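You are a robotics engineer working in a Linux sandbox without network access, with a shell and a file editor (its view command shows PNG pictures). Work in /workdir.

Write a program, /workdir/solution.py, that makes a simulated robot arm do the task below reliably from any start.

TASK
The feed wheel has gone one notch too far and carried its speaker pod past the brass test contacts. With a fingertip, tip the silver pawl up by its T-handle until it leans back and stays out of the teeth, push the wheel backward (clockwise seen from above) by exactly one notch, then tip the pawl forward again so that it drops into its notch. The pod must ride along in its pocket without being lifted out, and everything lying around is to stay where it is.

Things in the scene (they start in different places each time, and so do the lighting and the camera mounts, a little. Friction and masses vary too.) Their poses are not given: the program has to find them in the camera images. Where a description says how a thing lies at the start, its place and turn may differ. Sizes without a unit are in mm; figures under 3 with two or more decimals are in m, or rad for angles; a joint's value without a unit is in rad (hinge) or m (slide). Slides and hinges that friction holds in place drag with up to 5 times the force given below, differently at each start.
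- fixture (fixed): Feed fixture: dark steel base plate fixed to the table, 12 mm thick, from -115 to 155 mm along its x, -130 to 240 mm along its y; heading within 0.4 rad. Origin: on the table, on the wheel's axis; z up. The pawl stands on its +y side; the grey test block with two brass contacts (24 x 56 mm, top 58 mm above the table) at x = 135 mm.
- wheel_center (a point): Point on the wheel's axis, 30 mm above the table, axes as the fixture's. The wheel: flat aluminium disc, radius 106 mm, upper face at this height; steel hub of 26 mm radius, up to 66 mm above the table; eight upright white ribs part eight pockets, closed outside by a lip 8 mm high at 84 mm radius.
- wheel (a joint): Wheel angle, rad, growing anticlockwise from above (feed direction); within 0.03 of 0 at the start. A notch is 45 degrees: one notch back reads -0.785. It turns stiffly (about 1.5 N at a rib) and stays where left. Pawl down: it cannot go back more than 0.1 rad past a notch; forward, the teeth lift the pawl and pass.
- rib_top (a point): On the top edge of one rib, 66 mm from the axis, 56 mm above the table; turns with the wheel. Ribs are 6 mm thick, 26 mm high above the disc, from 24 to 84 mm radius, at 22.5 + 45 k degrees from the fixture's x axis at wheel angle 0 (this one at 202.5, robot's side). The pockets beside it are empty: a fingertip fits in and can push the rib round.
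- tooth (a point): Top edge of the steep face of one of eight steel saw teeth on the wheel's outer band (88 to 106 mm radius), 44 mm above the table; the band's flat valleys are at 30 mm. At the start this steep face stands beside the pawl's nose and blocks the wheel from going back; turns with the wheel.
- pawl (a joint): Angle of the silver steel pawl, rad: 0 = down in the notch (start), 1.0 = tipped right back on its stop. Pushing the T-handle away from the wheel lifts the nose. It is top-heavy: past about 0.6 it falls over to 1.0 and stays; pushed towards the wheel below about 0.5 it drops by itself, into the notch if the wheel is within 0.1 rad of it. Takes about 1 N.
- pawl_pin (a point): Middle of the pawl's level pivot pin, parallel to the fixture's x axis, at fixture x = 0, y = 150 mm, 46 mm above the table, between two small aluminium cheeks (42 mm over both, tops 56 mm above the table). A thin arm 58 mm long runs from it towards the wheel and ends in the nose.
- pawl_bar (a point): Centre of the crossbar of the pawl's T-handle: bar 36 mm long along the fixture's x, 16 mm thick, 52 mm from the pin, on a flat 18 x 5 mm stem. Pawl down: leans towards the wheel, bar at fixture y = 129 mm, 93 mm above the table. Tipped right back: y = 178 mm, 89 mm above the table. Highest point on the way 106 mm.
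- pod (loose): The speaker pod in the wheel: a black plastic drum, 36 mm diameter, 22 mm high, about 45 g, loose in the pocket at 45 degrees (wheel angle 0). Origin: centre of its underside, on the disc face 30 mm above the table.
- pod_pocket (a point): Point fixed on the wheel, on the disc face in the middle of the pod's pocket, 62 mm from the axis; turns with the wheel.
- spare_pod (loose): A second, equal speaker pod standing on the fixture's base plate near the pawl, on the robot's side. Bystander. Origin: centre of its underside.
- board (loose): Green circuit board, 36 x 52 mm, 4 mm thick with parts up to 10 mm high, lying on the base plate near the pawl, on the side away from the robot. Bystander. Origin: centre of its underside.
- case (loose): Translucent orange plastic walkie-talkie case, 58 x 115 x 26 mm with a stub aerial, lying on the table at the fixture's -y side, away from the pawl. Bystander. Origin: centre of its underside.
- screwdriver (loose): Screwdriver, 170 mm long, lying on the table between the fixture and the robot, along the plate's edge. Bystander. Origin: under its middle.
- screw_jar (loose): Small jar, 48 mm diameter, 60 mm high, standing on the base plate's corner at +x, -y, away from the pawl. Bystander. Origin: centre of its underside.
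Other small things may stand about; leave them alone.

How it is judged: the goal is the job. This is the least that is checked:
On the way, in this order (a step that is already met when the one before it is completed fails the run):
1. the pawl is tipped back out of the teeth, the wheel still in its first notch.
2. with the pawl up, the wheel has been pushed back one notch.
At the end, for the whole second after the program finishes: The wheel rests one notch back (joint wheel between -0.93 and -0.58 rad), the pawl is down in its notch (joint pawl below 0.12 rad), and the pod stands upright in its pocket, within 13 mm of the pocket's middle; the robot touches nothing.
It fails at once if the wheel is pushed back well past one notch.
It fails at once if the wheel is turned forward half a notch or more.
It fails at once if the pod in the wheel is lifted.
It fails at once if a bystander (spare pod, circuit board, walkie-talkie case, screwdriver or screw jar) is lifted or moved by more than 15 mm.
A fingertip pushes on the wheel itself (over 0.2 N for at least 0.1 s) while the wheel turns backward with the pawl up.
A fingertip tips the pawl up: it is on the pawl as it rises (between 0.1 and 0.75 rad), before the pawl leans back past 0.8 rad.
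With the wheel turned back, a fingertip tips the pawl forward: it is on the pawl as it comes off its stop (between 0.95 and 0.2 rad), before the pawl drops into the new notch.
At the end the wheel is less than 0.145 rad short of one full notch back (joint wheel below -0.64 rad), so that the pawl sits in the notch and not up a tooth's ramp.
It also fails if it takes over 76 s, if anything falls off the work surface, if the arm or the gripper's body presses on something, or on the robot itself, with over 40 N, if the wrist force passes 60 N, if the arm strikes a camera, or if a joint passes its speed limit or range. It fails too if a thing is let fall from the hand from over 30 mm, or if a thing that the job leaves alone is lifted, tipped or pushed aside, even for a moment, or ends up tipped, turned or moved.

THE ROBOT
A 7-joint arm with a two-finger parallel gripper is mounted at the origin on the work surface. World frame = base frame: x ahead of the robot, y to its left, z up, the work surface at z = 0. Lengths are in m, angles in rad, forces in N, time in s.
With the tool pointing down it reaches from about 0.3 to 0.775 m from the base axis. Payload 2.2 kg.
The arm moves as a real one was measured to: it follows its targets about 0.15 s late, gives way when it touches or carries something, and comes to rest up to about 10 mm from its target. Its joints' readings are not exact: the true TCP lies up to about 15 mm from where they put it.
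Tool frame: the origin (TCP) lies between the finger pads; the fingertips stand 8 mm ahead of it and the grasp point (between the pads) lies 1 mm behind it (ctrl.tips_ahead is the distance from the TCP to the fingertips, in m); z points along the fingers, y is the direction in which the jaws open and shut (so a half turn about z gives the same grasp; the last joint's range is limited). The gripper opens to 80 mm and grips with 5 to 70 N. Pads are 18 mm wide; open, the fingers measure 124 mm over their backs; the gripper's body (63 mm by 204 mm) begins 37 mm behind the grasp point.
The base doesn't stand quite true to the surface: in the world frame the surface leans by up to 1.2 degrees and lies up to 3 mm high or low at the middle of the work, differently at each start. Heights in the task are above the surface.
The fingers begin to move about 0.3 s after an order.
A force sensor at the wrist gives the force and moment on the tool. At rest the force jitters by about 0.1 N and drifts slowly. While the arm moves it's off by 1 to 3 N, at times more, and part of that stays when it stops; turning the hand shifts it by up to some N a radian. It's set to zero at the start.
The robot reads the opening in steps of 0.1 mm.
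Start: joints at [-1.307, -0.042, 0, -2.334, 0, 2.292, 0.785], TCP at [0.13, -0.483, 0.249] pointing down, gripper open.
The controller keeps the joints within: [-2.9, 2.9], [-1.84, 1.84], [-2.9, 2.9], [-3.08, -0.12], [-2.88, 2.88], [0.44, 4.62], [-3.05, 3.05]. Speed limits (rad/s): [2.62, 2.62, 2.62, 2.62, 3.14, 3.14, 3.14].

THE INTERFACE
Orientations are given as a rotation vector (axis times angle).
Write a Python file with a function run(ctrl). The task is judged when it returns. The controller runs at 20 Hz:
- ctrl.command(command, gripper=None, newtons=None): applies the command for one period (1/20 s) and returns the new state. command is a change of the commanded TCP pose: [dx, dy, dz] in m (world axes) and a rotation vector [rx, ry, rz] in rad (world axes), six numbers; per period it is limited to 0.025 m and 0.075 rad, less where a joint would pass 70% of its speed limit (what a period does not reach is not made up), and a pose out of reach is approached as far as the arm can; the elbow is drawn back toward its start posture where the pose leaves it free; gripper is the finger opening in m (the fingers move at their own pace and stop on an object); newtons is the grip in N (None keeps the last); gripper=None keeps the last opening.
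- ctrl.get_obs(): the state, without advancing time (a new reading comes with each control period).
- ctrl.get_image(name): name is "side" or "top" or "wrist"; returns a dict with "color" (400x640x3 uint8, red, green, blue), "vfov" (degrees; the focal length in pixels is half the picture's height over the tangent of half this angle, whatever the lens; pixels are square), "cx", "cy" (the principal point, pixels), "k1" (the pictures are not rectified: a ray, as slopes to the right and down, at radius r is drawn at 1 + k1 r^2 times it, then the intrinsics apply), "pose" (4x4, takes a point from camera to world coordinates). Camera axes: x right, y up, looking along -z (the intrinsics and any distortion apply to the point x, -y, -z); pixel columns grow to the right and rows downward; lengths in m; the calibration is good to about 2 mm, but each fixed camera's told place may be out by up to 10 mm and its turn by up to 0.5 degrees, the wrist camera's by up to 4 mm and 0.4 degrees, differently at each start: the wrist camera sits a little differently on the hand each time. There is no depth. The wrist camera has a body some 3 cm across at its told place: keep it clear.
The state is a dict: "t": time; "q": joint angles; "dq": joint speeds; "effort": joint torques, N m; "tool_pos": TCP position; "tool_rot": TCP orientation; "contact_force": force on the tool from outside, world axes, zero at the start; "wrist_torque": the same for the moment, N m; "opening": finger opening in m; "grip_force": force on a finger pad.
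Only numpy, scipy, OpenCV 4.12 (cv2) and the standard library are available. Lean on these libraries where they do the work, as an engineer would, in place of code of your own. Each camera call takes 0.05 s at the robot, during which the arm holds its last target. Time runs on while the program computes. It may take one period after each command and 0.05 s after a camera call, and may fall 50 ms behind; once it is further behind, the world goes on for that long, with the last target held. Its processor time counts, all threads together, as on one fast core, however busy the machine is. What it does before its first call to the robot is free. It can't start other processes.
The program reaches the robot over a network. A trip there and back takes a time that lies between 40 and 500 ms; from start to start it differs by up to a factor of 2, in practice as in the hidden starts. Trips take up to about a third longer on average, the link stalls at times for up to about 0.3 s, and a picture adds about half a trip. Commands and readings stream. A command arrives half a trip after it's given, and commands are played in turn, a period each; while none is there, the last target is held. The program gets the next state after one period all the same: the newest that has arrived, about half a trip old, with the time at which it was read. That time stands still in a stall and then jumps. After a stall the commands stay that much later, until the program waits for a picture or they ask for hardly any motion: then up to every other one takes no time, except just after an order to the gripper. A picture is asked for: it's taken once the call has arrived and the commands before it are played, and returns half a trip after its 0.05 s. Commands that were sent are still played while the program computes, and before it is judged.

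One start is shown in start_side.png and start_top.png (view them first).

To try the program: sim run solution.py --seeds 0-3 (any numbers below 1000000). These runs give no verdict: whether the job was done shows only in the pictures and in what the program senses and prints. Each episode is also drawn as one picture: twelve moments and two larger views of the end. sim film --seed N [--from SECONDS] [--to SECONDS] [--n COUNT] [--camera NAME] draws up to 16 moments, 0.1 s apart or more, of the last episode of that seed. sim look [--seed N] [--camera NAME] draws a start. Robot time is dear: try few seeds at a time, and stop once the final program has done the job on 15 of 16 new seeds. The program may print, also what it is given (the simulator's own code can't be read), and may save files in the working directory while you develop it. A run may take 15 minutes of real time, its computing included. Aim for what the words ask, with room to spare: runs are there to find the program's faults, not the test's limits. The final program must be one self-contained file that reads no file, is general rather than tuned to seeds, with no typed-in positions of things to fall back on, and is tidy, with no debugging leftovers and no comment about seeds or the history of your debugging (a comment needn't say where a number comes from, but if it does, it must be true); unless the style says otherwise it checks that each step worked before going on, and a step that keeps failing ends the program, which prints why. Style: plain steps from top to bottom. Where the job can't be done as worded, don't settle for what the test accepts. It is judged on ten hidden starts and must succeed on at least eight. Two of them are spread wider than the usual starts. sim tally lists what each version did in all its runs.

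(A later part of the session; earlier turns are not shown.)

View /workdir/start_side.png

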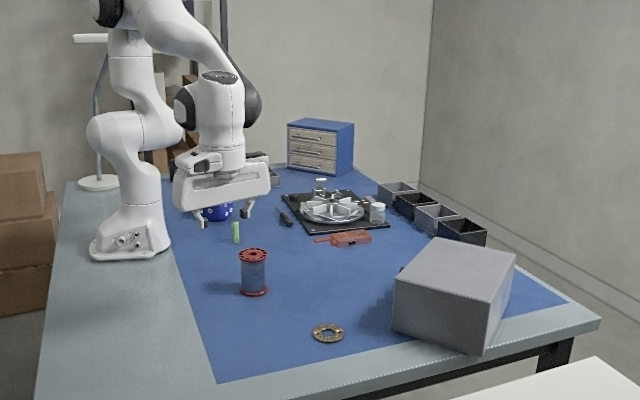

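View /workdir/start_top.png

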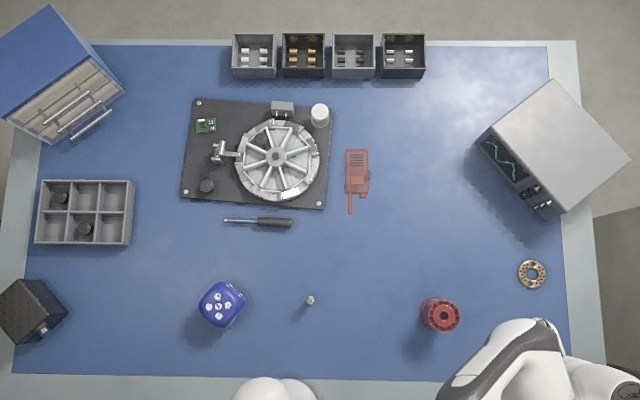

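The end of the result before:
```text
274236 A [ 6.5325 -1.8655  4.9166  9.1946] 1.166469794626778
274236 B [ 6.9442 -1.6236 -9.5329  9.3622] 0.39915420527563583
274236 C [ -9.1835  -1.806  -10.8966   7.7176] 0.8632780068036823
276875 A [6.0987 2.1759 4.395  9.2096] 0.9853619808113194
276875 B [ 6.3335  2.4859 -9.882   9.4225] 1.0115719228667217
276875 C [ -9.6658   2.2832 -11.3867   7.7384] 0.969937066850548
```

```bash
cd /workdir; cat > solution.py <<'E'
"""Turn the feed wheel back one notch: pawl up, wheel back, pawl down.

The top camera finds the fixture roughly. The wrist camera, calibrated on the
finger pads, then measures the fixture, the wheel and the pawl before and after
every push. All pushing is done with the shut fingertips. Units: m, rad, N, s.
"""
from collections import deque

import cv2
import numpy as np
from scipy.optimize import least_squares
from scipy.spatial.transform import Rotation

# The fixture, in its own frame.
PLATE_X, PLATE_Y, PLATE_TOP = (-0.115, 0.155), (-0.130, 0.240), 0.012
WHEEL_RADIUS, WHEEL_TOP = 0.106, 0.030
NOTCH = np.pi / 4
RIB_ANGLE, RIB_HALF, RIB_TOP = np.radians(202.5), 0.003, 0.056
POD_ANGLE, POD_ORBIT, POD_TOP = np.pi / 4, 0.062, 0.052
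PIN_Y, PIN_Z, CHEEK_TOP = 0.150, 0.046, 0.056
STEM, STEM_LEAN, BAR_RADIUS, BAR_HALF = 0.052, -0.415, 0.008, 0.018

# Where the fingertips go, in the fixture's frame.
FINGER_HALF = 0.009             # half a pad's width
SURVEY = (-0.010, 0.075, 0.230)  # from here the camera sees wheel, pod and pawl
CLEAR_Z = 0.125                 # above everything on the fixture
PAWL_Z, RIB_Z = 0.081, 0.045
PUSH_RADIUS = 0.062
GAP = 0.008                     # room left beside a part on the way down

PAWL_UP, PAWL_DOWN = 0.85, 0.11  # measured angles that count as up and as down
WHEEL_AIM, WHEEL_GOOD = 0.025, 0.06
PUSH_LIMIT, DESCENT_LIMIT = 22.0, 8.0
TRIES = 3
PERIOD = 0.05
LAST_START = 64.0               # no push is begun later than this


class Failed(Exception):
    """The job cannot go on."""


class Blocked(Exception):
    """A guarded move met more force than it should."""


# ---------------------------------------------------------------- geometry

def pose(position=(0, 0, 0), rotvec=(0, 0, 0)):
    T = np.eye(4)
    T[:3, :3] = cv2.Rodrigues(np.array(rotvec, float))[0]
    T[:3, 3] = position
    return T


def turn(angle):
    return pose(rotvec=(0, 0, angle))


def apply(T, points):
    return np.asarray(points) @ T[:3, :3].T + T[:3, 3]


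def project(image, points):
    """Pixel positions of points given in the frame of the image's pose."""
    T = image["pose"]
    c = (points - T[:3, 3]) @ T[:3, :3]
    slope = c[..., :2] * (1, -1) / -c[..., 2:]
    focal = len(image["color"]) / 2 / np.tan(np.radians(image["vfov"]) / 2)
    bend = 1 + image["k1"] * (slope ** 2).sum(-1, keepdims=True)
    return focal * slope * bend + (image["cx"], image["cy"])


def bar_centre(angle):
    lean = STEM_LEAN + angle
    return np.array([0, PIN_Y + STEM * np.sin(lean), PIN_Z + STEM * np.cos(lean)])


# An edge model is an array [sample, (point, tangent, way to the darker side), xyz].

def line(a, b, count, darker):
    along = np.subtract(b, a) / np.linalg.norm(np.subtract(b, a))
    return np.array([(p, along, darker) for p in np.linspace(a, b, count)])


def rectangle(xs, ys, z, nx, ny, inset):
    (x0, x1), (y0, y1) = xs, ys
    return np.vstack([line((x0 + inset, y0, z), (x1 - inset, y0, z), nx, (0, -1, 0)),
                      line((x0 + inset, y1, z), (x1 - inset, y1, z), nx, (0, 1, 0)),
                      line((x0, y0 + inset, z), (x0, y1 - inset, z), ny, (-1, 0, 0)),
                      line((x1, y0 + inset, z), (x1, y1 - inset, z), ny, (1, 0, 0))])


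def moved(T, edges):
    out = edges @ T[:3, :3].T
    out[:, 0] += T[:3, 3]
    return out


PLATE_EDGES = rectangle(PLATE_X, PLATE_Y, PLATE_TOP, 25, 35, 0.008)
RIM_EDGES = np.vstack([
    moved(turn(a), np.array([[(WHEEL_RADIUS, 0, WHEEL_TOP), (0, 1, 0), (1, 0, 0)]]))
    for a in np.linspace(0, 2 * np.pi, 64, endpoint=False)])
CHEEK_EDGES = np.vstack([
    rectangle(xs, (PIN_Y - 0.012, PIN_Y + 0.012), CHEEK_TOP, 2, 5, 0.002)
    for xs in ((-0.021, -0.015), (0.015, 0.021))])
ONE_RIB = np.vstack([
    line((0.034, RIB_HALF, RIB_TOP), (0.080, RIB_HALF, RIB_TOP), 8, (0, 1, 0)),
    line((0.034, -RIB_HALF, RIB_TOP), (0.080, -RIB_HALF, RIB_TOP), 8, (0, -1, 0)),
    line((0.084, -0.001, RIB_TOP), (0.084, 0.001, RIB_TOP), 2, (1, 0, 0))])
RIB_EDGES = np.vstack([moved(turn(RIB_ANGLE + k * NOTCH), ONE_RIB) for k in range(8)])


def pad_edges(opening):
    """The outline of the two dark finger pads as the wrist camera sees it (tool frame)."""
    edges = []
    for s in (-1, 1):
        face, back, flank = s * (opening / 2 + np.array([0.0015, 0.0077, 0.0093]))
        edges += [line((0.0078, flank, 0.0045), (0.0081, flank, -0.0070), 8, (0, -s, 0)),
                  line((0.0055, back, -0.0096), (-0.0065, back, -0.0096), 6, (0, -s, 0)),
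                  line((0.0078, face, 0.0062), (0.0078, back, 0.0062), 5, (0, 0, -1)),
                  line((-0.0079, face, -0.0096), (-0.0079, back, -0.0096), 5, (1, 0, 0))]
    return np.vstack(edges)


def bar_edges(angle, eye):
    """The outline of the pawl's crossbar seen from eye (fixture frame)."""
    centre = bar_centre(angle)
    x = np.array([1.0, 0, 0])
    side = np.cross(x, eye - centre)
    side /= np.linalg.norm(side)
    end, flank = BAR_HALF * x, BAR_RADIUS * side
    edges = []
    for s in (-1, 1):
        edges += [line(centre + s * flank - 0.9 * end, centre + s * flank + 0.9 * end, 12, s * side),
                  line(centre + s * end - 0.8 * flank, centre + s * end + 0.8 * flank, 10, s * x)]
    return np.vstack(edges)


# ------------------------------------------------------------------ vision

def channels(image):
    """Brightness, and a channel that is high on the grey plate and low on the blue mat."""
    colour = cv2.GaussianBlur(image["color"].astype(np.float32), (0, 0), 0.7)
    bright = colour.mean(2)
    return bright, 60 * (colour[..., 0] - colour[..., 2]) / (bright + 10)


def sample(channel, pixels):
    return cv2.remap(channel, pixels.astype(np.float32), None, cv2.INTER_LINEAR,
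                     borderMode=cv2.BORDER_REPLICATE)


def in_picture(image, edges):
    """Pixel position, unit tangent and unit normal (to the darker side) of edge samples."""
    pixel = project(image, edges[:, 0])
    tangent = project(image, edges[:, 0] + 1e-3 * edges[:, 1]) - pixel
    tangent /= np.linalg.norm(tangent, axis=1, keepdims=True)
    normal = tangent[:, ::-1] * (1, -1)
    darker = project(image, edges[:, 0] + 1e-3 * edges[:, 2]) - pixel
    return pixel, tangent, normal * np.sign((darker * normal).sum(1, keepdims=True))


def unhidden(pixel):
    """Which pixels lie inside the wrist picture and clear of the shut fingers."""
    u, v = pixel.T
    fingers = (v > 275) & (abs(u - 385) < 70 + 0.8 * (v - 275))
    return (u > 8) & (u < 632) & (v > 8) & (v < 370) & ~fingers


def contrast(channel, pixel, normal, cap):
    """How much brighter it is before each edge sample than behind it, softly capped."""
    return np.tanh((sample(channel, pixel - 1.2 * normal) - sample(channel, pixel + 1.2 * normal)) / cap)


def match_edges(image, channel, edges, reach):
    """The strongest step within reach pixels of each sample: (found, pixel, normal)."""
    pixel, tangent, normal = in_picture(image, edges)
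    steps = np.arange(-reach - 1, reach + 1.01, 0.25)
    across = pixel[:, None] + steps[:, None] * normal[:, None]
    profile = np.mean([sample(channel, across + k * tangent[:, None]) for k in (-1.5, 0, 1.5)], 0)
    drop = profile[:, :-8] - profile[:, 8:]
    best = drop.argmax(1)
    found = (drop.max(1) > 4) & (best > 0) & (best < drop.shape[1] - 1)
    return found, pixel + steps[4 + best, None] * normal, normal


def find_fixture(image, centre, span, headings, cell):
    """Rough fixture pose: slide a bright wheel on a dark, grey plate over the rectified picture."""
    half = round(0.3 / cell)
    grid = cell * np.arange(-half - round(span / cell), half + round(span / cell) + 1)
    X, Y = np.meshgrid(centre[0] + grid, centre[1] + grid, indexing="ij")
    bright, grey = channels(image)
    bright = np.log(10 + sample(bright, project(image, np.dstack([X, Y, 0 * X + WHEEL_TOP]))))
    grey = sample(grey, project(image, np.dstack([X, Y, 0 * X + PLATE_TOP]))) / 40
    U, V = cell * np.mgrid[-half:half + 1, -half:half + 1]
    best, fixture = -np.inf, None
    for heading in headings:
        x, y = U * np.cos(heading) + V * np.sin(heading), V * np.cos(heading) - U * np.sin(heading)
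        outside = np.max([PLATE_X[0] - x, x - PLATE_X[1], PLATE_Y[0] - y, y - PLATE_Y[1]], 0)
        wheel = np.hypot(x, y) < WHEEL_RADIUS
        score = 0
        for channel, high, low in ((bright, wheel, ~wheel & (outside < 0)),
                                   (grey, abs(outside + 0.008) < 0.008, abs(outside - 0.008) < 0.008)):
            template = (high / high.sum() - low / low.sum()).astype(np.float32)
            score = score + cv2.matchTemplate(channel, template, cv2.TM_CCORR)
        _, peak, _, (j, i) = cv2.minMaxLoc(score)
        if peak > best:
            best = peak
            fixture = pose((X[i + half, 0], Y[0, j + half], 0), (0, 0, heading))
    return fixture if best > 0.5 else None


def find_mount_shift(views):
    """How far the wrist camera sits from its told place, in the tool frame.

    views: (image posed in the tool frame, finger opening), with the fingers open and shut.
    Returns None if the pads are not recognised.
    """
    views = [(image, channels(image)[0], pad_edges(opening)) for image, opening in views]
    shifts = np.mgrid[-7:8, -7:8, -7:8].reshape(3, -1).T * 1e-3
    score = sum(contrast(bright, project(image, edges[:, 0] - shifts[:, None]),
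                         in_picture(image, edges)[2], 15).sum(1) for image, bright, edges in views)
    shift = shifts[score.argmax()]
    matches = [(image, edges, *match_edges(image, bright, moved(pose(-shift), edges), 3))
               for image, bright, edges in views]

    def misses(shift):
        return np.concatenate([((project(image, edges[:, 0] - shift) - pixel) * normal).sum(1)[found]
                               for image, edges, found, pixel, normal in matches])

    fit = least_squares(misses, shift, loss="cauchy", f_scale=0.7, x_scale=1e-3)
    return fit.x if (abs(fit.fun) < 1.5).sum() > 45 else None


def fit_fixture(image, fixture, wheel, reaches):
    """Refine the fixture's pose and the wheel's angle on the edges in a wrist picture.

    The ribs repeat, so the angle comes out within half a notch of the one given.
    Returns None if too few edges agree.
    """
    bright, grey = channels(image)
    parts = ((PLATE_EDGES, grey, 0), (RIM_EDGES, bright, 0), (CHEEK_EDGES, bright, 0), (RIB_EDGES, bright, 1))
    x = np.r_[np.zeros(6), wheel]
    spread = np.array([0.005] * 3 + [0.01] * 3)

    def placed(x, turns):
        return fixture @ pose(x[:3], x[3:6]) @ turn(turns * x[6])

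    def rib_score(angle):
        pixel, _, normal = in_picture(image, moved(placed(np.r_[x[:6], angle], 1), RIB_EDGES))
        return contrast(bright, pixel[None], normal, 15)[0, unhidden(pixel)].sum()

    def misses(x):
        return [((project(image, apply(placed(x, turns), points)) - pixel) * normal).sum(1)
                for points, pixel, normal, turns in matches]

    for stage, reach in enumerate(reaches):
        if stage == 1:
            x[6] = max(wheel + np.linspace(-NOTCH / 2, NOTCH / 2, 53), key=rib_score)
        matches = []
        for edges, channel, turns in parts[:4 if stage else 3]:
            found, pixel, normal = match_edges(image, channel, moved(placed(x, turns), edges), reach)
            found &= unhidden(pixel)
            matches.append((edges[found, 0], pixel[found], normal[found], turns))
        x = least_squares(lambda x: np.concatenate(misses(x) + [x[:6] / spread]), x, loss="cauchy",
                          f_scale=reach / 4, x_scale=np.r_[spread, 0.01], max_nfev=8).x
    plate, rim, cheeks, ribs = ((abs(m) < 1.5).sum() for m in misses(x))
    if plate < 10 or plate + rim + cheeks + ribs < 70:
        return None
    return placed(x, 0), x[6]


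def pawl_angle(image, fixture):
    """The pawl angle at which the crossbar's outline fits the picture best."""
    bright = channels(image)[0]
    eye = apply(np.linalg.inv(fixture), image["pose"][:3, 3])

    def score(angle):
        pixel, _, normal = in_picture(image, moved(fixture, bar_edges(angle, eye)))
        return contrast(bright, pixel[None], normal, 20).mean()

    return max(np.arange(-0.06, 1.07, 0.02), key=score)


def pod_notches(image, fixture, wheel):
    """How many pockets the dark pod lies from where this wheel angle puts it; None if unseen."""
    notches = np.arange(-3, 3)
    patch = np.mgrid[-2:3, -2:3, 0:1].reshape(3, -1).T * 0.004 + (POD_ORBIT, 0, POD_TOP)
    points = np.array([apply(fixture @ turn(POD_ANGLE + wheel + k * NOTCH), patch) for k in notches])
    pixels = project(image, points)
    shade = np.median(sample(channels(image)[0], pixels), 1)
    shade[~unhidden(pixels.mean(1))] = np.nan
    darkest = np.nanargmin(shade)
    return notches[darkest] if shade[darkest] < 0.8 * np.nanmedian(shade) else None


# ------------------------------------------------------------------ motion

class Arm:
    """Moves the fingertips along paths, working off the arm's sag and friction as it goes."""

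    def __init__(self, ctrl):
        self.ctrl = ctrl
        self.state = ctrl.get_obs()
        self.target = np.array(self.state["tool_pos"])
        self.attitude = Rotation.from_rotvec(self.state["tool_rot"])
        self.sent = self.target.copy()
        self.trim = np.zeros(3)
        self.recent = deque([self.target], maxlen=12)

    def tool(self):
        return pose(self.state["tool_pos"], self.state["tool_rot"])

    def tips(self):
        return apply(self.tool(), (0, 0, self.ctrl.tips_ahead))

    def step(self, target, attitude, gripper=None):
        # The readings lag, so the error is taken from the nearest of the recent targets.
        errors = np.array(self.recent) - self.state["tool_pos"]
        error = min(errors, key=np.linalg.norm)
        if np.linalg.norm(error) > 0.0005:
            self.trim = np.clip(self.trim + 1.5 * PERIOD * np.clip(error, -0.005, 0.005), -0.025, 0.025)
        goal = target + self.trim
        change = np.r_[goal - self.sent, (attitude * self.attitude.inv()).as_rotvec()]
        self.state = self.ctrl.command(change, gripper=gripper)
        self.sent, self.target, self.attitude = goal, target, attitude
        self.recent.append(target)

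    def follow(self, path, seconds, limit=np.inf, within=None):
        """Run along path(0..1) -> (TCP, attitude); if within is given, settle that near its end."""
        unloaded = np.array(self.state["contact_force"])

        def guarded_step(s):
            self.step(*path(s))
            force = np.linalg.norm(self.state["contact_force"] - unloaded)
            if force > limit:
                self.target = np.array(self.state["tool_pos"])
                self.recent = deque([self.target], maxlen=self.recent.maxlen)
                raise Blocked(f"the fingers met {force:.0f} N")

        for s in np.linspace(0, 1, max(8, round(seconds / PERIOD)) + 1)[1:]:
            guarded_step(s * s * (3 - 2 * s))
        if within is None:
            return
        track = deque(maxlen=5)
        for _ in range(round(2.5 / PERIOD)):
            guarded_step(1.0)
            track.append(np.array(self.state["tool_pos"]))
            still = len(track) == track.maxlen and np.linalg.norm(track[-1] - track[0]) < 0.0007
            if still and np.linalg.norm(track[-1] - self.target) < within:
                return

    def hand_at(self, frame, tips, yaw=0.0):
        """TCP and attitude for fingers down at tips, the camera to the frame's +y turned by yaw."""
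        hand = frame @ pose(tips, (0, 0, yaw + np.pi / 2)) @ pose(rotvec=(np.pi, 0, 0))
        return apply(hand, (0, 0, -self.ctrl.tips_ahead)), Rotation.from_matrix(hand[:3, :3])

    def move(self, frame, tips, yaw=0.0, speed=0.15, limit=np.inf, within=None):
        """Move the fingertips straight to a point of the frame."""
        start, attitude = self.target, self.attitude
        end, end_attitude = self.hand_at(frame, tips, yaw)
        swing = (end_attitude * attitude.inv()).as_rotvec()
        if swing[2] < -np.pi / 2:  # go the way round that the last joint's range allows
            swing *= 1 - 2 * np.pi / np.linalg.norm(swing)
        seconds = max(np.linalg.norm(end - start) / speed, np.linalg.norm(swing) / 0.7)
        self.follow(lambda s: (start + s * (end - start), Rotation.from_rotvec(s * swing) * attitude),
                    seconds, limit, within)

    def rise(self, frame):
        """Draw the fingertips straight up, clear of the fixture."""
        start, attitude = self.target, self.attitude
        height = CLEAR_Z + self.ctrl.tips_ahead - apply(np.linalg.inv(frame), start)[2]
        if height > 0:
            self.follow(lambda s: (start + s * height * frame[:3, 2], attitude), height / 0.08, within=0.008)

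    def shut(self):
        for _ in range(round(4 / PERIOD)):
            self.step(self.target, self.attitude, gripper=0.0)
            if self.state["opening"] < 0.001:
                return
        raise Failed("the fingers do not shut")

    def picture(self):
        image = self.ctrl.get_image("wrist")
        self.state = self.ctrl.get_obs()
        return image


class Scene:
    """What is known of the fixture, kept up to date from the wrist camera."""

    def __init__(self, arm, fixture, mount_shift):
        self.arm, self.fixture, self.mount_shift = arm, fixture, mount_shift
        self.wheel, self.pawl = 0.0, 0.0

    def look(self, reaches=(8, 5, 3, 2)):
        """Measure the fixture's pose and the ribs' angle from where the hand is."""
        for _ in range(TRIES):
            image = self.arm.picture()
            shift = self.arm.tool()[:3, :3] @ self.mount_shift
            image = dict(image, pose=pose(shift) @ image["pose"])
            fit = fit_fixture(image, self.fixture, self.wheel, reaches)
            if fit is not None:
                self.fixture, self.wheel = fit
                return image
        raise Failed("the wrist camera cannot make out the fixture")

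    def survey(self, reaches=(8, 5, 3, 2)):
        """Go up for a full view, and measure the pawl and the pod's pocket too."""
        self.arm.rise(self.fixture)
        self.arm.move(self.fixture, SURVEY, within=0.01)
        image = self.look(reaches)
        notches = pod_notches(image, self.fixture, self.wheel)
        if notches is None:
            raise Failed("the pod is not to be seen in its pocket")
        self.wheel += notches * NOTCH
        self.pawl = pawl_angle(image, self.fixture)
        print(f"{self.arm.state['t']:5.1f} s: wheel {self.wheel:+.3f} rad, pawl {self.pawl:.2f} rad")


# ------------------------------------------------------------------- steps

def locate(ctrl, arm):
    """Find the fixture, bring the hand over it and calibrate the wrist camera."""
    for _ in range(TRIES):
        fixture = find_fixture(ctrl.get_image("top"), (0.55, 0.0), 0.32, np.arange(-1, 1.01, 0.08), 0.006)
        if fixture is not None:
            break
    else:
        raise Failed("the top camera does not show the fixture")
    arm.move(fixture, np.add(SURVEY, (0, -0.02, 0.03)), speed=0.2, within=0.01)

    def hand_view():
        image = arm.picture()
        return dict(image, pose=np.linalg.inv(arm.tool()) @ image["pose"]), arm.state["opening"]

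    views = [hand_view()]
    arm.shut()
    views.append(hand_view())
    mount_shift = find_mount_shift(views)
    if mount_shift is None:
        raise Failed("the wrist camera cannot make out the finger pads")
    print("wrist camera off its told place by", np.round(1000 * mount_shift, 1), "mm")

    heading = np.arctan2(fixture[1, 0], fixture[0, 0])
    fixture = find_fixture(arm.picture(), fixture[:2, 3], 0.06, heading + np.arange(-0.15, 0.16, 0.03), 0.004)
    if fixture is None:
        raise Failed("the wrist camera does not show the fixture")
    scene = Scene(arm, fixture, mount_shift)
    scene.look(reaches=(14, 8, 5, 3, 2))
    scene.survey()
    print("fixture at", np.round(scene.fixture[:3, 3], 3), f"heading {heading:+.2f} rad")
    return scene


def push_pawl(arm, scene, to_angle):
    """Go down beside the crossbar and push it to to_angle, from where it falls by itself."""
    way = np.sign(to_angle - scene.pawl)
    stand_off = way * (BAR_RADIUS + FINGER_HALF)
    start = bar_centre(scene.pawl)[1] - stand_off - way * GAP
    end = bar_centre(to_angle)[1] - stand_off
    arm.move(scene.fixture, (0, start, CLEAR_Z), within=0.003)
    scene.look()
    arm.move(scene.fixture, (0, start, PAWL_Z), speed=0.04, limit=DESCENT_LIMIT, within=0.003)
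    arm.move(scene.fixture, (0, end, PAWL_Z), speed=0.025, limit=PUSH_LIMIT, within=0.003)


def push_wheel(arm, scene, to_angle):
    """Go down into an empty pocket and push its rib round until the wheel reads to_angle."""
    way = np.sign(to_angle - scene.wheel)
    rib = RIB_ANGLE if way < 0 else RIB_ANGLE + NOTCH
    touch = RIB_HALF + FINGER_HALF

    def beside_rib(angle, gap, z):
        """Frame and fingertip place with the flat of the fingers facing the rib."""
        return scene.fixture @ turn(rib + angle - np.pi), (-PUSH_RADIUS, way * (touch + gap), z)

    def sweep(a, b):
        arm.follow(lambda s: arm.hand_at(*beside_rib(a + s * (b - a), 0, RIB_Z)),
                   max(0.6, abs(b - a) / 0.3), PUSH_LIMIT, within=0.0015)

    arm.move(*beside_rib(scene.wheel, GAP, CLEAR_Z), within=0.01)
    arm.move(*beside_rib(scene.wheel, GAP, RIB_TOP + 0.022), speed=0.08, limit=DESCENT_LIMIT, within=0.002)
    scene.look()
    arm.move(*beside_rib(scene.wheel, GAP, RIB_Z), speed=0.03, limit=DESCENT_LIMIT, within=0.002)
    arm.move(*beside_rib(scene.wheel, 0, RIB_Z), speed=0.02, limit=PUSH_LIMIT)

    # Stop short at first, then close in on what the camera measures.
    finger = scene.wheel
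    stride = way * max(abs(to_angle - finger) - 0.1, 0)
    for _ in range(5):
        sweep(finger, finger + stride)
        finger += stride
        scene.wheel = finger
        scene.look()
        print(f"         finger at {finger:+.3f} rad, wheel {scene.wheel:+.3f} rad")
        left = way * (to_angle - scene.wheel)
        if left < WHEEL_AIM:
            break
        stride = way * min(left, 0.12)
    arm.move(*beside_rib(finger, GAP * 0.75, RIB_Z), speed=0.02, limit=PUSH_LIMIT, within=0.003)


def repeat_until(done, push, scene, failure):
    """Push and check from above, a few times if need be."""
    for _ in range(TRIES):
        if scene.arm.state["t"] > LAST_START:
            raise Failed(f"out of time: {failure}")
        try:
            push()
        except Blocked as why:
            print("push broken off:", why)
        scene.survey()
        if done():
            return
    raise Failed(failure)


def run(ctrl):
    arm = Arm(ctrl)
    try:
        # 1. Find the fixture.
        scene = locate(ctrl, arm)
        if abs(scene.wheel) > 0.15 or scene.pawl > 0.25:
            raise Failed("the wheel and the pawl are not as they should be at the start")

        # 2. Tip the pawl back.
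        repeat_until(lambda: scene.pawl > PAWL_UP, lambda: push_pawl(arm, scene, 0.80),
                     scene, "the pawl does not stay up")

        # 3. Push the wheel back one notch.
        repeat_until(lambda: abs(scene.wheel + NOTCH) < WHEEL_GOOD, lambda: push_wheel(arm, scene, -NOTCH),
                     scene, "the wheel does not come to rest one notch back")

        # 4. Tip the pawl forward into the notch.
        repeat_until(lambda: scene.pawl < PAWL_DOWN, lambda: push_pawl(arm, scene, 0.25),
                     scene, "the pawl does not drop into the notch")
        print("done: the wheel is one notch back and the pawl is down")
    except Failed as why:
        print("stopped:", why)
E
cat > off.py <<'E'
import pickle,glob,time,numpy as np,cv2
from solution import *
np.set_printoptions(precision=4,suppress=True)
for f in ('274236','276875'):
    P=pickle.load(open('d/p%s.pkl'%f,'rb'));D=pickle.load(open('d/q%s.pkl'%f,'rb'))
    hv=lambda im,o:(dict(im,pose=np.linalg.inv(pose(o['tool_pos'],o['tool_rot']))@im['pose']),o['opening'])
    for i in range(8):
        t=time.time(); s=find_mount_shift([hv(*P['wrist']),hv(*D['V'][i])]); print(s*1e3,time.time()-t)
    t=time.time();F=find_fixture(D['top'],(0.55, 0.0), 0.32, np.arange(-1, 1.01, 0.08), 0.006);print(F[:2,3],time.time()-t)
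    h=np.arctan2(F[1,0],F[0,0])
    t=time.time();F=find_fixture(D['V'][1][0],F[:2,3],0.06, h + np.arange(-0.15, 0.16, 0.03), 0.004);print(F[:2,3],h,np.arctan2(F[1,0],F[0,0]),time.time()-t)
    for i in (1,2,4,5,6,7):
        im,o=D['V'][i]; im=dict(im,pose=pose(pose(o['tool_pos'],o['tool_rot'])[:3,:3]@s)@im['pose'])
        t=time.time();F,w=fit_fixture(im,F,0.2,(14,8,5,3,2) if i==1 else (8,5,3,2));print(i,F[:3,3]*1e3,w,pawl_angle(im,F),pod_notches(im,F,w),time.time()-t)
E
python3 off.py
for s in $(seq 15 50); do sim look --seed $s --camera top; done | tail -1
```

```text
[1.7247 1.8798 0.6479] 0.07952761650085449
[1.4548 1.7505 0.9743] 0.05948162078857422
[1.4267 1.7229 1.0807] 0.05301237106323242
[1.432  1.7236 0.9311] 0.052117109298706055
[1.3707 1.7055 1.0329] 0.051238298416137695
[1.3845 1.6916 1.0377] 0.0513002872467041
[1.45   1.7354 1.0603] 0.05149269104003906
[1.4424 1.7253 1.0397] 0.052191734313964844
[0.586 0.12 ] 0.04716634750366211
[0.606 0.096] 0.5199999999999991 0.5799999999999992 0.04662656784057617
1 [605.1098  98.867    3.364 ] -0.013486709767192627 -0.01999999999999999 0 0.10970211029052734
2 [603.9149 100.7898   3.4484] -0.012551814896919354 -0.01999999999999999 0 0.09558320045471191
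picture: /workdir/pics/look_51.png
Traceback (most recent call last):
  File "/workdir/off.py", line 14, in <module>
    t=time.time();F,w=fit_fixture(im,F,0.2,(14,8,5,3,2) if i==1 else (8,5,3,2));print(i,F[:3,3]*1e3,w,pawl_angle(im,F),pod_notches(im,F,w),time.time()-t)
                                                                                                                       ~~~~~~~~~~~^^^^^^^^
  File "/workdir/solution.py", line 294, in pod_notches
    darkest = np.nanargmin(shade)
ValueError: All-NaN slice encountered
```

```bash
cd /workdir; python3 - <<'E'
s=open('solution.py').read()
s=s.replace('''    shade[~unhidden(pixels.mean(1))] = np.nan
    darkest = np.nanargmin(shade)
    return notches[darkest] if shade[darkest] < 0.8 * np.nanmedian(shade) else None
''','''    seen = unhidden(pixels.mean(1))
    notches, shade = notches[seen], shade[seen]
    if len(shade) < 3 or shade.min() > 0.8 * np.median(shade):
        return None
    return notches[shade.argmin()]
''')
open('solution.py','w').write(s)
E
python3 off.py
cat > off2.py <<'E'
import pickle,numpy as np,cv2
from solution import *
top=pickle.load(open('d/q276875.pkl','rb'))['top']; S=cv2.SIFT_create(); 
m=np.full((400,640),255,np.uint8); m[90:240,160:400]=0
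k0,d0=S.detectAndCompute(top['color'],m); out=[]
for i in range(4,52):
    c=cv2.imread('pics/look_%d.png'%i)[...,::-1].copy(); k,d=S.detectAndCompute(c,None)
    mm=[a for a,b in cv2.BFMatcher().knnMatch(d0,d,k=2) if a.distance<.8*b.distance]
    H,inl=cv2.estimateAffine2D(np.float32([k[a.trainIdx].pt for a in mm]),np.float32([k0[a.queryIdx].pt for a in mm]),ransacReprojThreshold=4)
    im=dict(top,color=cv2.warpAffine(c,H,(640,400)))
    F=find_fixture(im,(0.55, 0.0), 0.32, np.arange(-1, 1.01, 0.08), 0.006)
    p=apply(F,(0,.204,0)); print(i-1,inl.sum(),F[:2,3].round(3),round(np.arctan2(F[1,0],F[0,0]),2),'reach',np.hypot(*p[:2]).round(3))
    I=im['color'][...,::-1].copy()
    for E in (PLATE_EDGES,RIM_EDGES):
        for p in project(im,apply(F,E[::2,0])): cv2.circle(I,tuple(p.round().astype(int)),1,(0,0,255),-1)
    out.append(I[70:290,150:410])
cv2.imwrite('d/m.png',np.vstack([np.hstack(out[i:i+8]) for i in range(0,48,8)]))
E
python3 off2.py
```

View /workdir/d/m.png

```text
[1.7247 1.8798 0.6479] 0.07604360580444336
[1.4548 1.7505 0.9743] 0.06858563423156738
[1.4267 1.7229 1.0807] 0.06951904296875
[1.432  1.7236 0.9311] 0.07232117652893066
[1.3707 1.7055 1.0329] 0.07010483741760254
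[1.3845 1.6916 1.0377] 0.06903409957885742
[1.45   1.7354 1.0603] 0.07101225852966309
[1.4424 1.7253 1.0397] 0.0679636001586914
[0.586 0.12 ] 0.05651593208312988
[0.606 0.096] 0.5199999999999991 0.5799999999999992 0.06011962890625
1 [605.1098  98.867    3.364 ] -0.013486709767192627 -0.01999999999999999 0 0.17168140411376953
2 [603.9149 100.7898   3.4484] -0.012551814896919354 -0.01999999999999999 0 0.15604043006896973
4 [603.6485 104.2331   4.9708] 0.006619816804776495 0.060000000000000026 None 0.15664935111999512
5 [601.3581 102.6787   2.9878] -0.013694870445055985 0.04000000000000002 0 0.14833283424377441
6 [600.7841 104.622    4.0045] -0.007540488806284598 0.8800000000000001 -3 0.14215588569641113
7 [601.955  102.5538   4.3907] -0.007573933784033721 1.3877787807814457e-17 0 0.15303254127502441
[ 2.155  -2.2899  1.4357] 0.07254886627197266
[ 2.0546 -2.3631  1.3838] 0.07138919830322266
[ 2.0591 -2.3799  1.4129] 0.07056951522827148
[ 2.0552 -2.4445  1.392 ] 0.07038235664367676
[ 2.0432 -2.3678  1.4618] 0.07043242454528809
[ 2.0342 -2.3856  1.4169] 0.06905221939086914
[ 2.0575 -2.3788  1.4894] 0.07157588005065918
[ 2.1141 -2.3161  1.464 ] 0.06913089752197266
[ 0.586 -0.006] 0.05533003807067871
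[ 0.586 -0.026] 0.11999999999999944 0.11999999999999944 0.05998563766479492
1 [582.2658 -15.663    8.4375] 0.015886228364329753 -0.01999999999999999 0 0.18345069885253906
2 [581.3387 -13.34     9.4184] 0.019178450568865937 -0.039999999999999994 0 0.1672201156616211
4 [582.502  -10.1031   9.8827] 0.03238798440758535 0.04000000000000002 None 0.15541291236877441
5 [580.5234 -10.8029   7.6085] 0.016412378430862903 0.060000000000000026 0 0.16364073753356934
6 [580.4795  -8.4246   8.9643] 0.023282076214584287 0.7000000000000002 0 0.15387272834777832
7 [580.5907 -11.0217   9.2071] 0.02307802759861539 0.3600000000000001 0 0.15436911582946777
3 34 [0.868 0.312] -1.0 reach 1.122
4 19 [ 0.592 -0.108] -0.28 reach 0.654
5 126 [0.544 0.09 ] -0.2 reach 0.652
6 17 [0.556 0.024] 0.04 reach 0.593
7 10 [0.496 0.006] -0.68 reach 0.646
8 18 [0.532 0.036] 0.36 reach 0.513
9 136 [0.502 0.03 ] 0.12 reach 0.531
10 67 [ 0.508 -0.186] -0.68 reach 0.637
11 20 [0.526 0.012] -0.68 reach 0.676
12 16 [0.574 0.024] -0.44 reach 0.693
13 52 [0.622 0.078] 0.12 reach 0.66
14 17 [0.544 0.   ] 0.12 reach 0.558
15 24 [ 0.514 -0.006] -0.68 reach 0.66
16 9 [ 0.616 -0.012] 0.04 reach 0.637
17 133 [ 0.604 -0.168] -0.12 reach 0.629
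18 25 [0.538 0.09 ] -0.36 reach 0.671
19 14 [0.562 0.114] 0.04 reach 0.639
20 17 [0.586 0.   ] 0.28 reach 0.565
21 12 [0.232 0.318] 1.0 reach 0.432
22 21 [0.868 0.27 ] -1.0 reach 1.107
23 16 [0.61  0.066] -0.2 reach 0.703
24 51 [ 0.478 -0.126] -0.44 reach 0.568
25 16 [ 0.454 -0.204] -0.28 reach 0.51
26 18 [ 0.658 -0.042] 0.04 reach 0.67
27 15 [ 0.586 -0.198] 0.04 reach 0.578
28 11 [0.538 0.186] 0.04 reach 0.658
29 31 [ 0.586 -0.102] 0.04 reach 0.587
30 21 [ 0.502 -0.096] -0.2 reach 0.552
31 22 [0.232 0.318] 1.0 reach 0.432
32 83 [0.652 0.006] -0.04 reach 0.693
33 64 [ 0.508 -0.072] -0.28 reach 0.578
34 11 [0.562 0.024] -0.04 reach 0.614
35 31 [ 0.61  -0.084] -0.04 reach 0.63
Traceback (most recent call last):
  File "/workdir/off2.py", line 12, in <module>
    p=apply(F,(0,.204,0)); print(i-1,inl.sum(),F[:2,3].round(3),round(np.arctan2(F[1,0],F[0,0]),2),'reach',np.hypot(*p[:2]).round(3))
  File "/workdir/solution.py", line 61, in apply
    return np.asarray(points) @ T[:3, :3].T + T[:3, 3]
                                ~^^^^^^^^
TypeError: 'NoneType' object is not subscriptable
```

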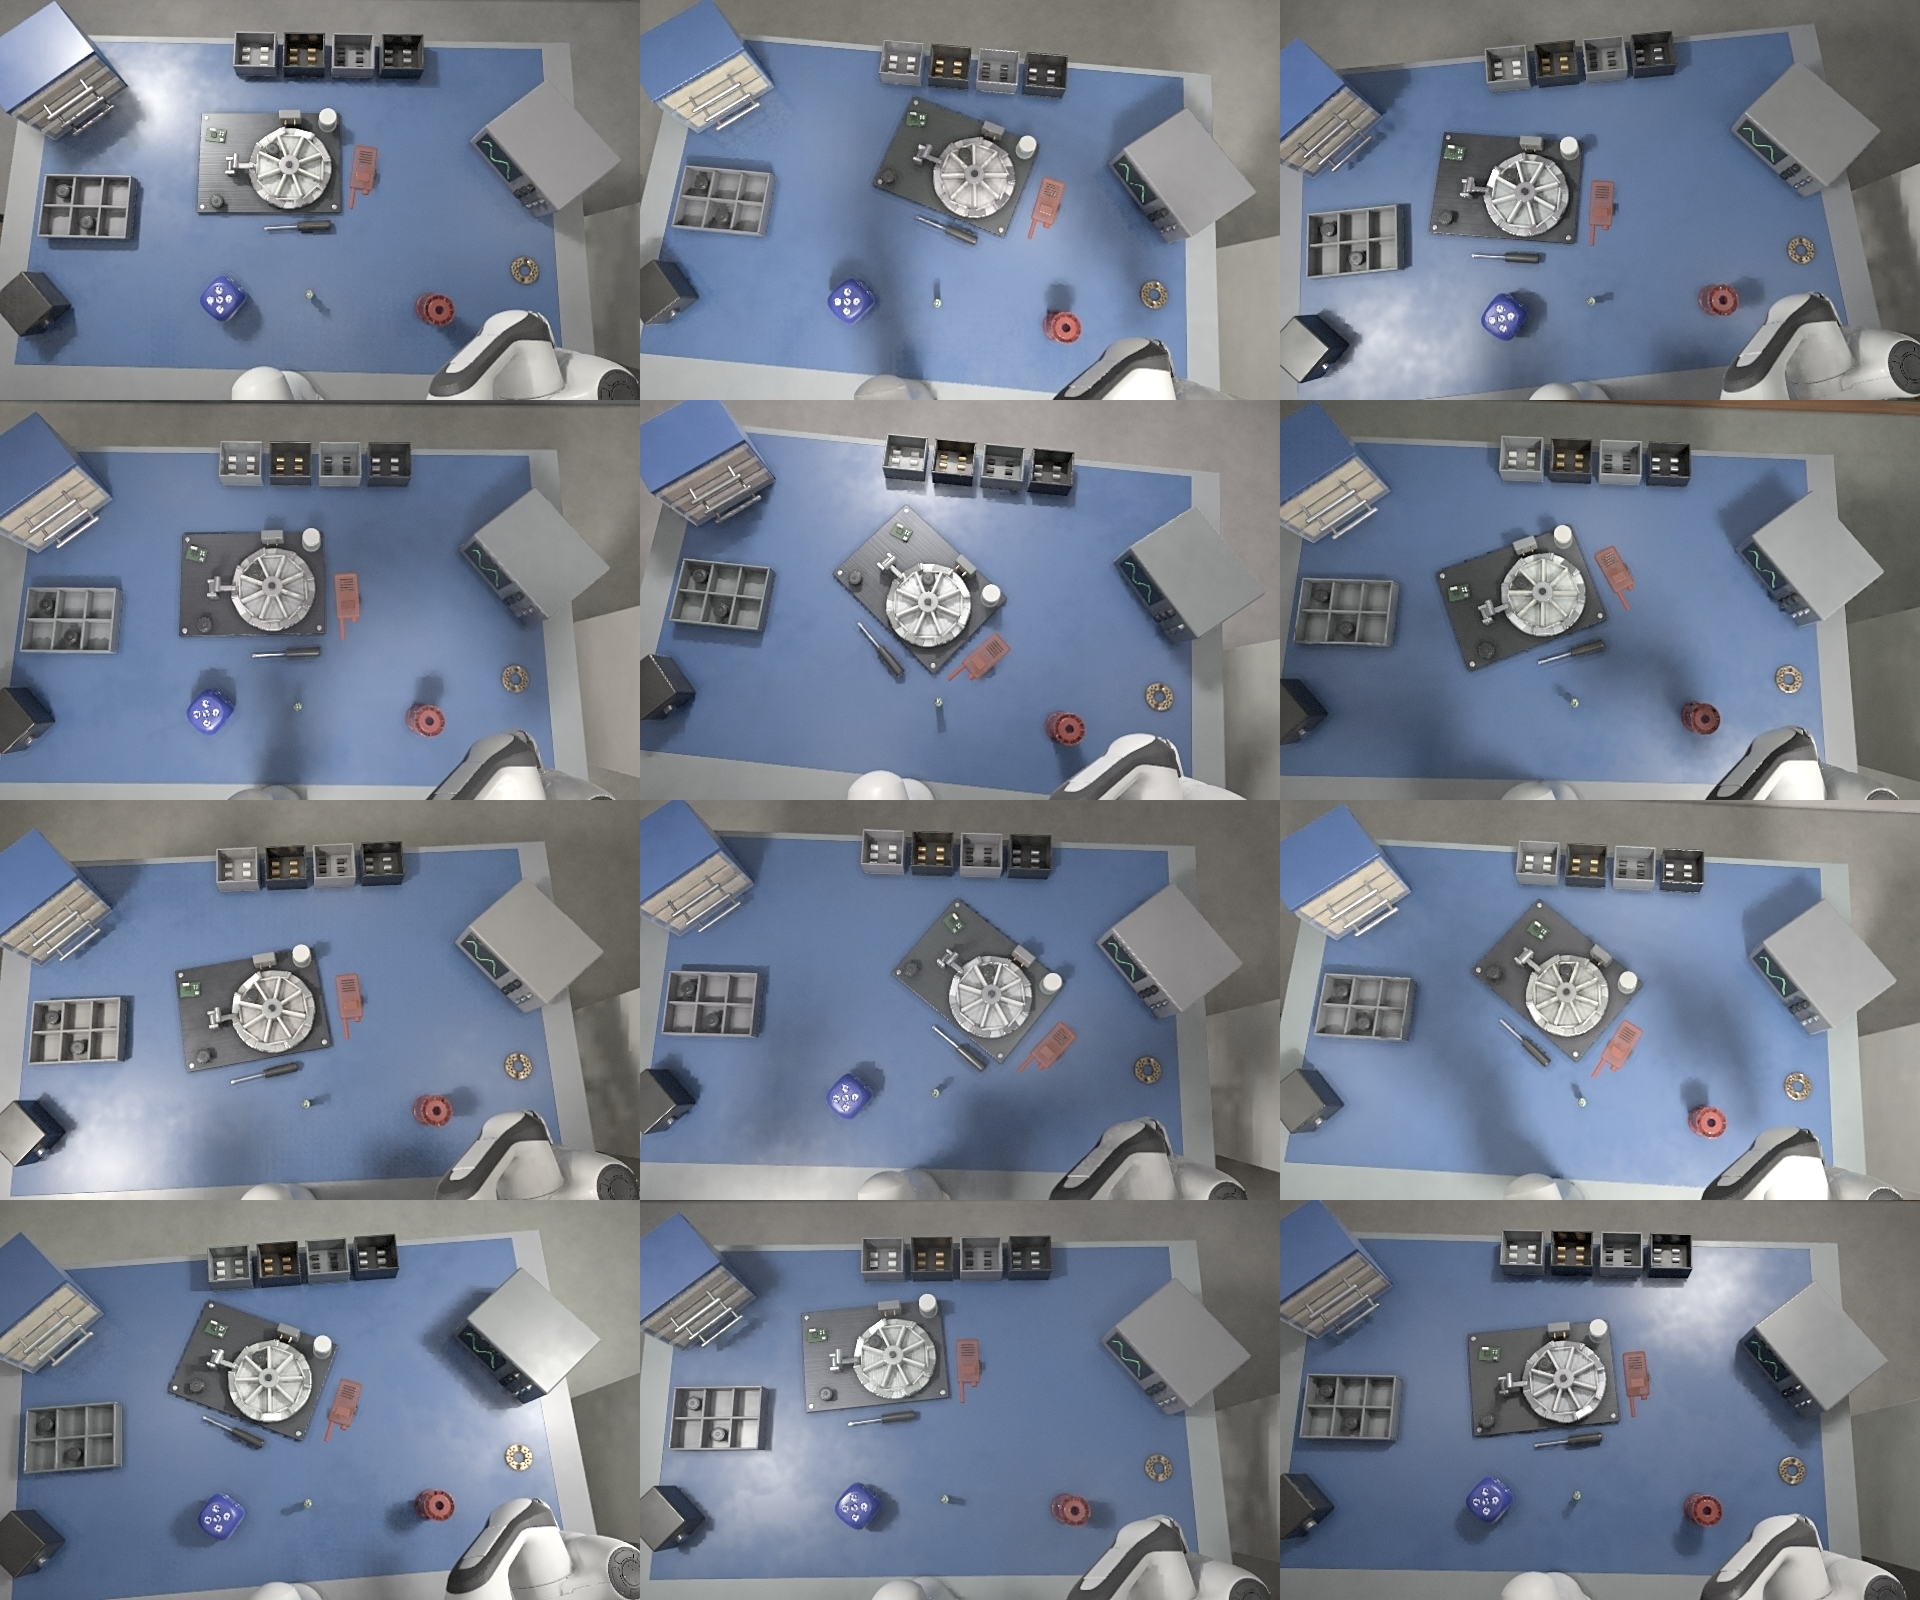

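```bash
cd /workdir; cat > off2.py <<'E'
import pickle,numpy as np,cv2
exec(open('solution.py').read().replace("return fixture if best > 0.5 else None","print(round(best,2),end=' ');return fixture"))
top=pickle.load(open('d/q276875.pkl','rb'))['top']; out=[]
for i in range(4,52):
    im=dict(top,color=cv2.imread('pics/look_%d.png'%i)[...,::-1].copy())
    F=find_fixture(im,(0.55, 0.0), 0.32, np.arange(-1, 1.01, 0.08), 0.006)
    I=im['color'][...,::-1].copy()
    for E in (PLATE_EDGES,RIM_EDGES):
        for p in project(im,apply(F,E[::2,0])): cv2.circle(I,tuple(p.round().astype(int)),1,(0,0,255),-1)
    cv2.putText(I,str(i-1),(155,285),0,.6,(0,255,255),2)
    out.append(I[70:290,150:410])
cv2.imwrite('d/m.png',np.vstack([np.hstack(out[i:i+8]) for i in range(0,48,8)]))
E
python3 off2.py
```

View /workdir/d/m.png

```text
0.58 0.85 0.91 0.8 0.6 1.04 0.76 0.78 0.8 0.97 0.61 0.81 0.71 0.83 0.82 0.8 0.83 0.91 0.53 0.56 0.86 0.89 0.65 0.76 0.61 0.89 0.68 0.83 0.75 0.82 0.81 0.74 0.76 0.68 0.87 0.78 0.83 0.86 0.71 0.66 0.93 0.8 0.85 0.89 0.61 0.73 0.61 0.91
```

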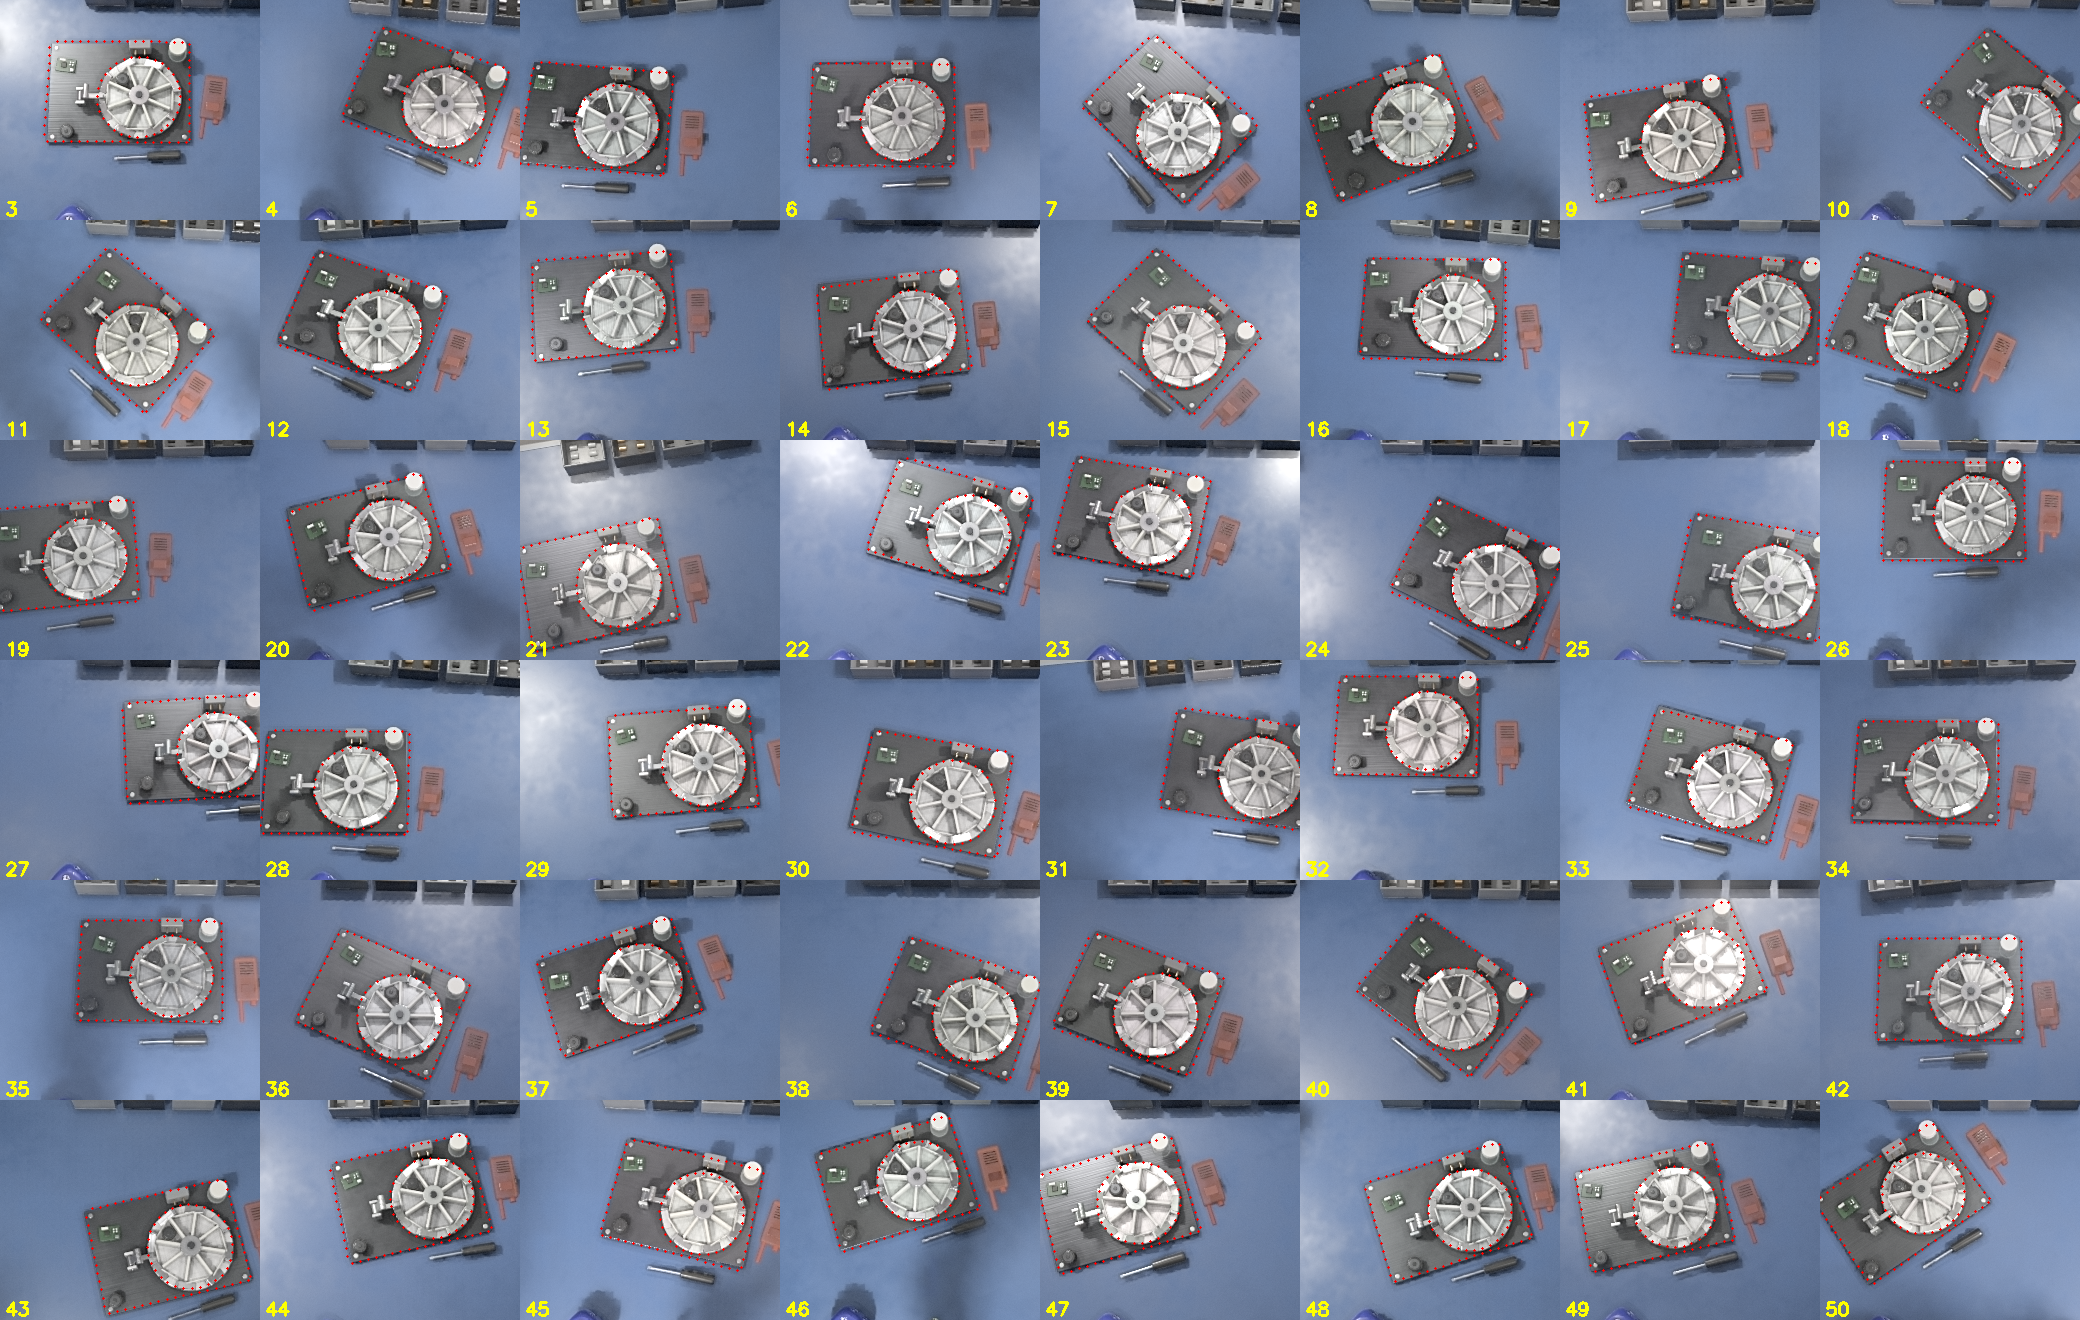

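```bash
cd /workdir; cat > off3.py <<'E'
import pickle,numpy as np,cv2
exec(open('solution.py').read().replace("        _, peak, _, (j, i)","        ALL.append(score)\n        _, peak, _, (j, i)"))
top=pickle.load(open('d/q276875.pkl','rb'))['top']; out=[]
for i in range(4,52):
    ALL=[];im=dict(top,color=cv2.imread('pics/look_%d.png'%i)[...,::-1].copy())
    F=find_fixture(im,(0.55, 0.0), 0.32, np.arange(-1, 1.01, 0.08), 0.006)
    S=np.max(ALL,0); _,b,_,l=cv2.minMaxLoc(S); cv2.circle(S,l,15,-1,-1); print((i-1,round(b,2),round(float(S.max()),2)),end=' ')
E
python3 off3.py
cat > rec.py <<'E'

_run=run
def run(ctrl):
    import pickle,sys
    L=[];V=[]
    class C:
        tips_ahead=ctrl.tips_ahead
        def get_obs(s): return ctrl.get_obs()
        def command(s,*a,**k):
            o=ctrl.command(*a,**k); f=sys._getframe(1).f_locals; L.append((o,f['target'].copy(),f['self'].trim.copy())); return o
        def get_image(s,n):
            im=ctrl.get_image(n); V.append((im,ctrl.get_obs())); return im
    FIT=[]; ff=fit_fixture
    def g(*a):
        r=ff(*a); FIT.append((a,r,ctrl.get_obs())); return r
    globals()['fit_fixture']=g
    try: _run(C())
    finally:
        globals()['fit_fixture']=ff
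        n='/workdir/d/r%d.pkl'%int(abs(V[0][0]['pose'][0,3])*1e6); print(n); pickle.dump(dict(L=L,V=V,FIT=FIT),open(n,'wb'))
E
cat solution.py rec.py > dev.py; sim run dev.py --seeds 0
```

```text
(3, 0.58, 0.44) (4, 0.85, 0.42) (5, 0.91, 0.31) (6, 0.8, 0.24) (7, 0.6, 0.31) (8, 1.04, 0.41) (9, 0.76, 0.28) (10, 0.78, 0.36) (11, 0.8, 0.38) (12, 0.97, 0.37) (13, 0.61, 0.22) (14, 0.81, 0.5) (15, 0.71, 0.3) (16, 0.83, 0.33) (17, 0.82, 0.33) (18, 0.8, 0.26) (19, 0.83, 0.33) (20, 0.91, 0.39) (21, 0.53, 0.31) (22, 0.56, 0.42) (23, 0.86, 0.5) (24, 0.89, 0.29) (25, 0.65, 0.28) (26, 0.76, 0.26) (27, 0.61, 0.37) (28, 0.89, 0.37) (29, 0.68, 0.39) (30, 0.83, 0.34) (31, 0.75, 0.28) (32, 0.82, 0.34) (33, 0.81, 0.3) (34, 0.74, 0.29) (35, 0.76, 0.32) (36, 0.68, 0.34) (37, 0.87, 0.33) (38, 0.78, 0.33) (39, 0.83, 0.42) (40, 0.86, 0.34) (41, 0.71, 0.34) (42, 0.66, 0.32) (43, 0.93, 0.33) (44, 0.8, 0.31) (45, 0.85, 0.35) (46, 0.89, 0.28) (47, 0.61, 0.4) (48, 0.73, 0.31) (49, 0.61, 0.49) (50, 0.91, 0.38) seed 0: ran (36.12 s, 0.41 s of it while the program computed)
  peaks (forces smoothed over 0.04 s; joint_speed as a share of its limit): {'wrist_N': 6.54, 'joint_speed': 0.27}
  printed:
    wrist camera off its told place by [ 2.2 -2.4  1.3] mm
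      8.5 s: wheel +0.018 rad, pawl -0.06 rad
    fixture at [ 0.582 -0.014  0.01 ] heading +0.12 rad
     20.9 s: wheel +0.019 rad, pawl 0.96 rad
    stopped: the wrist camera cannot make out the fixture
    /workdir/d/r276875.pkl
seed 0 drawn, picture: /workdir/pics/film_5_0.png
1 run
```

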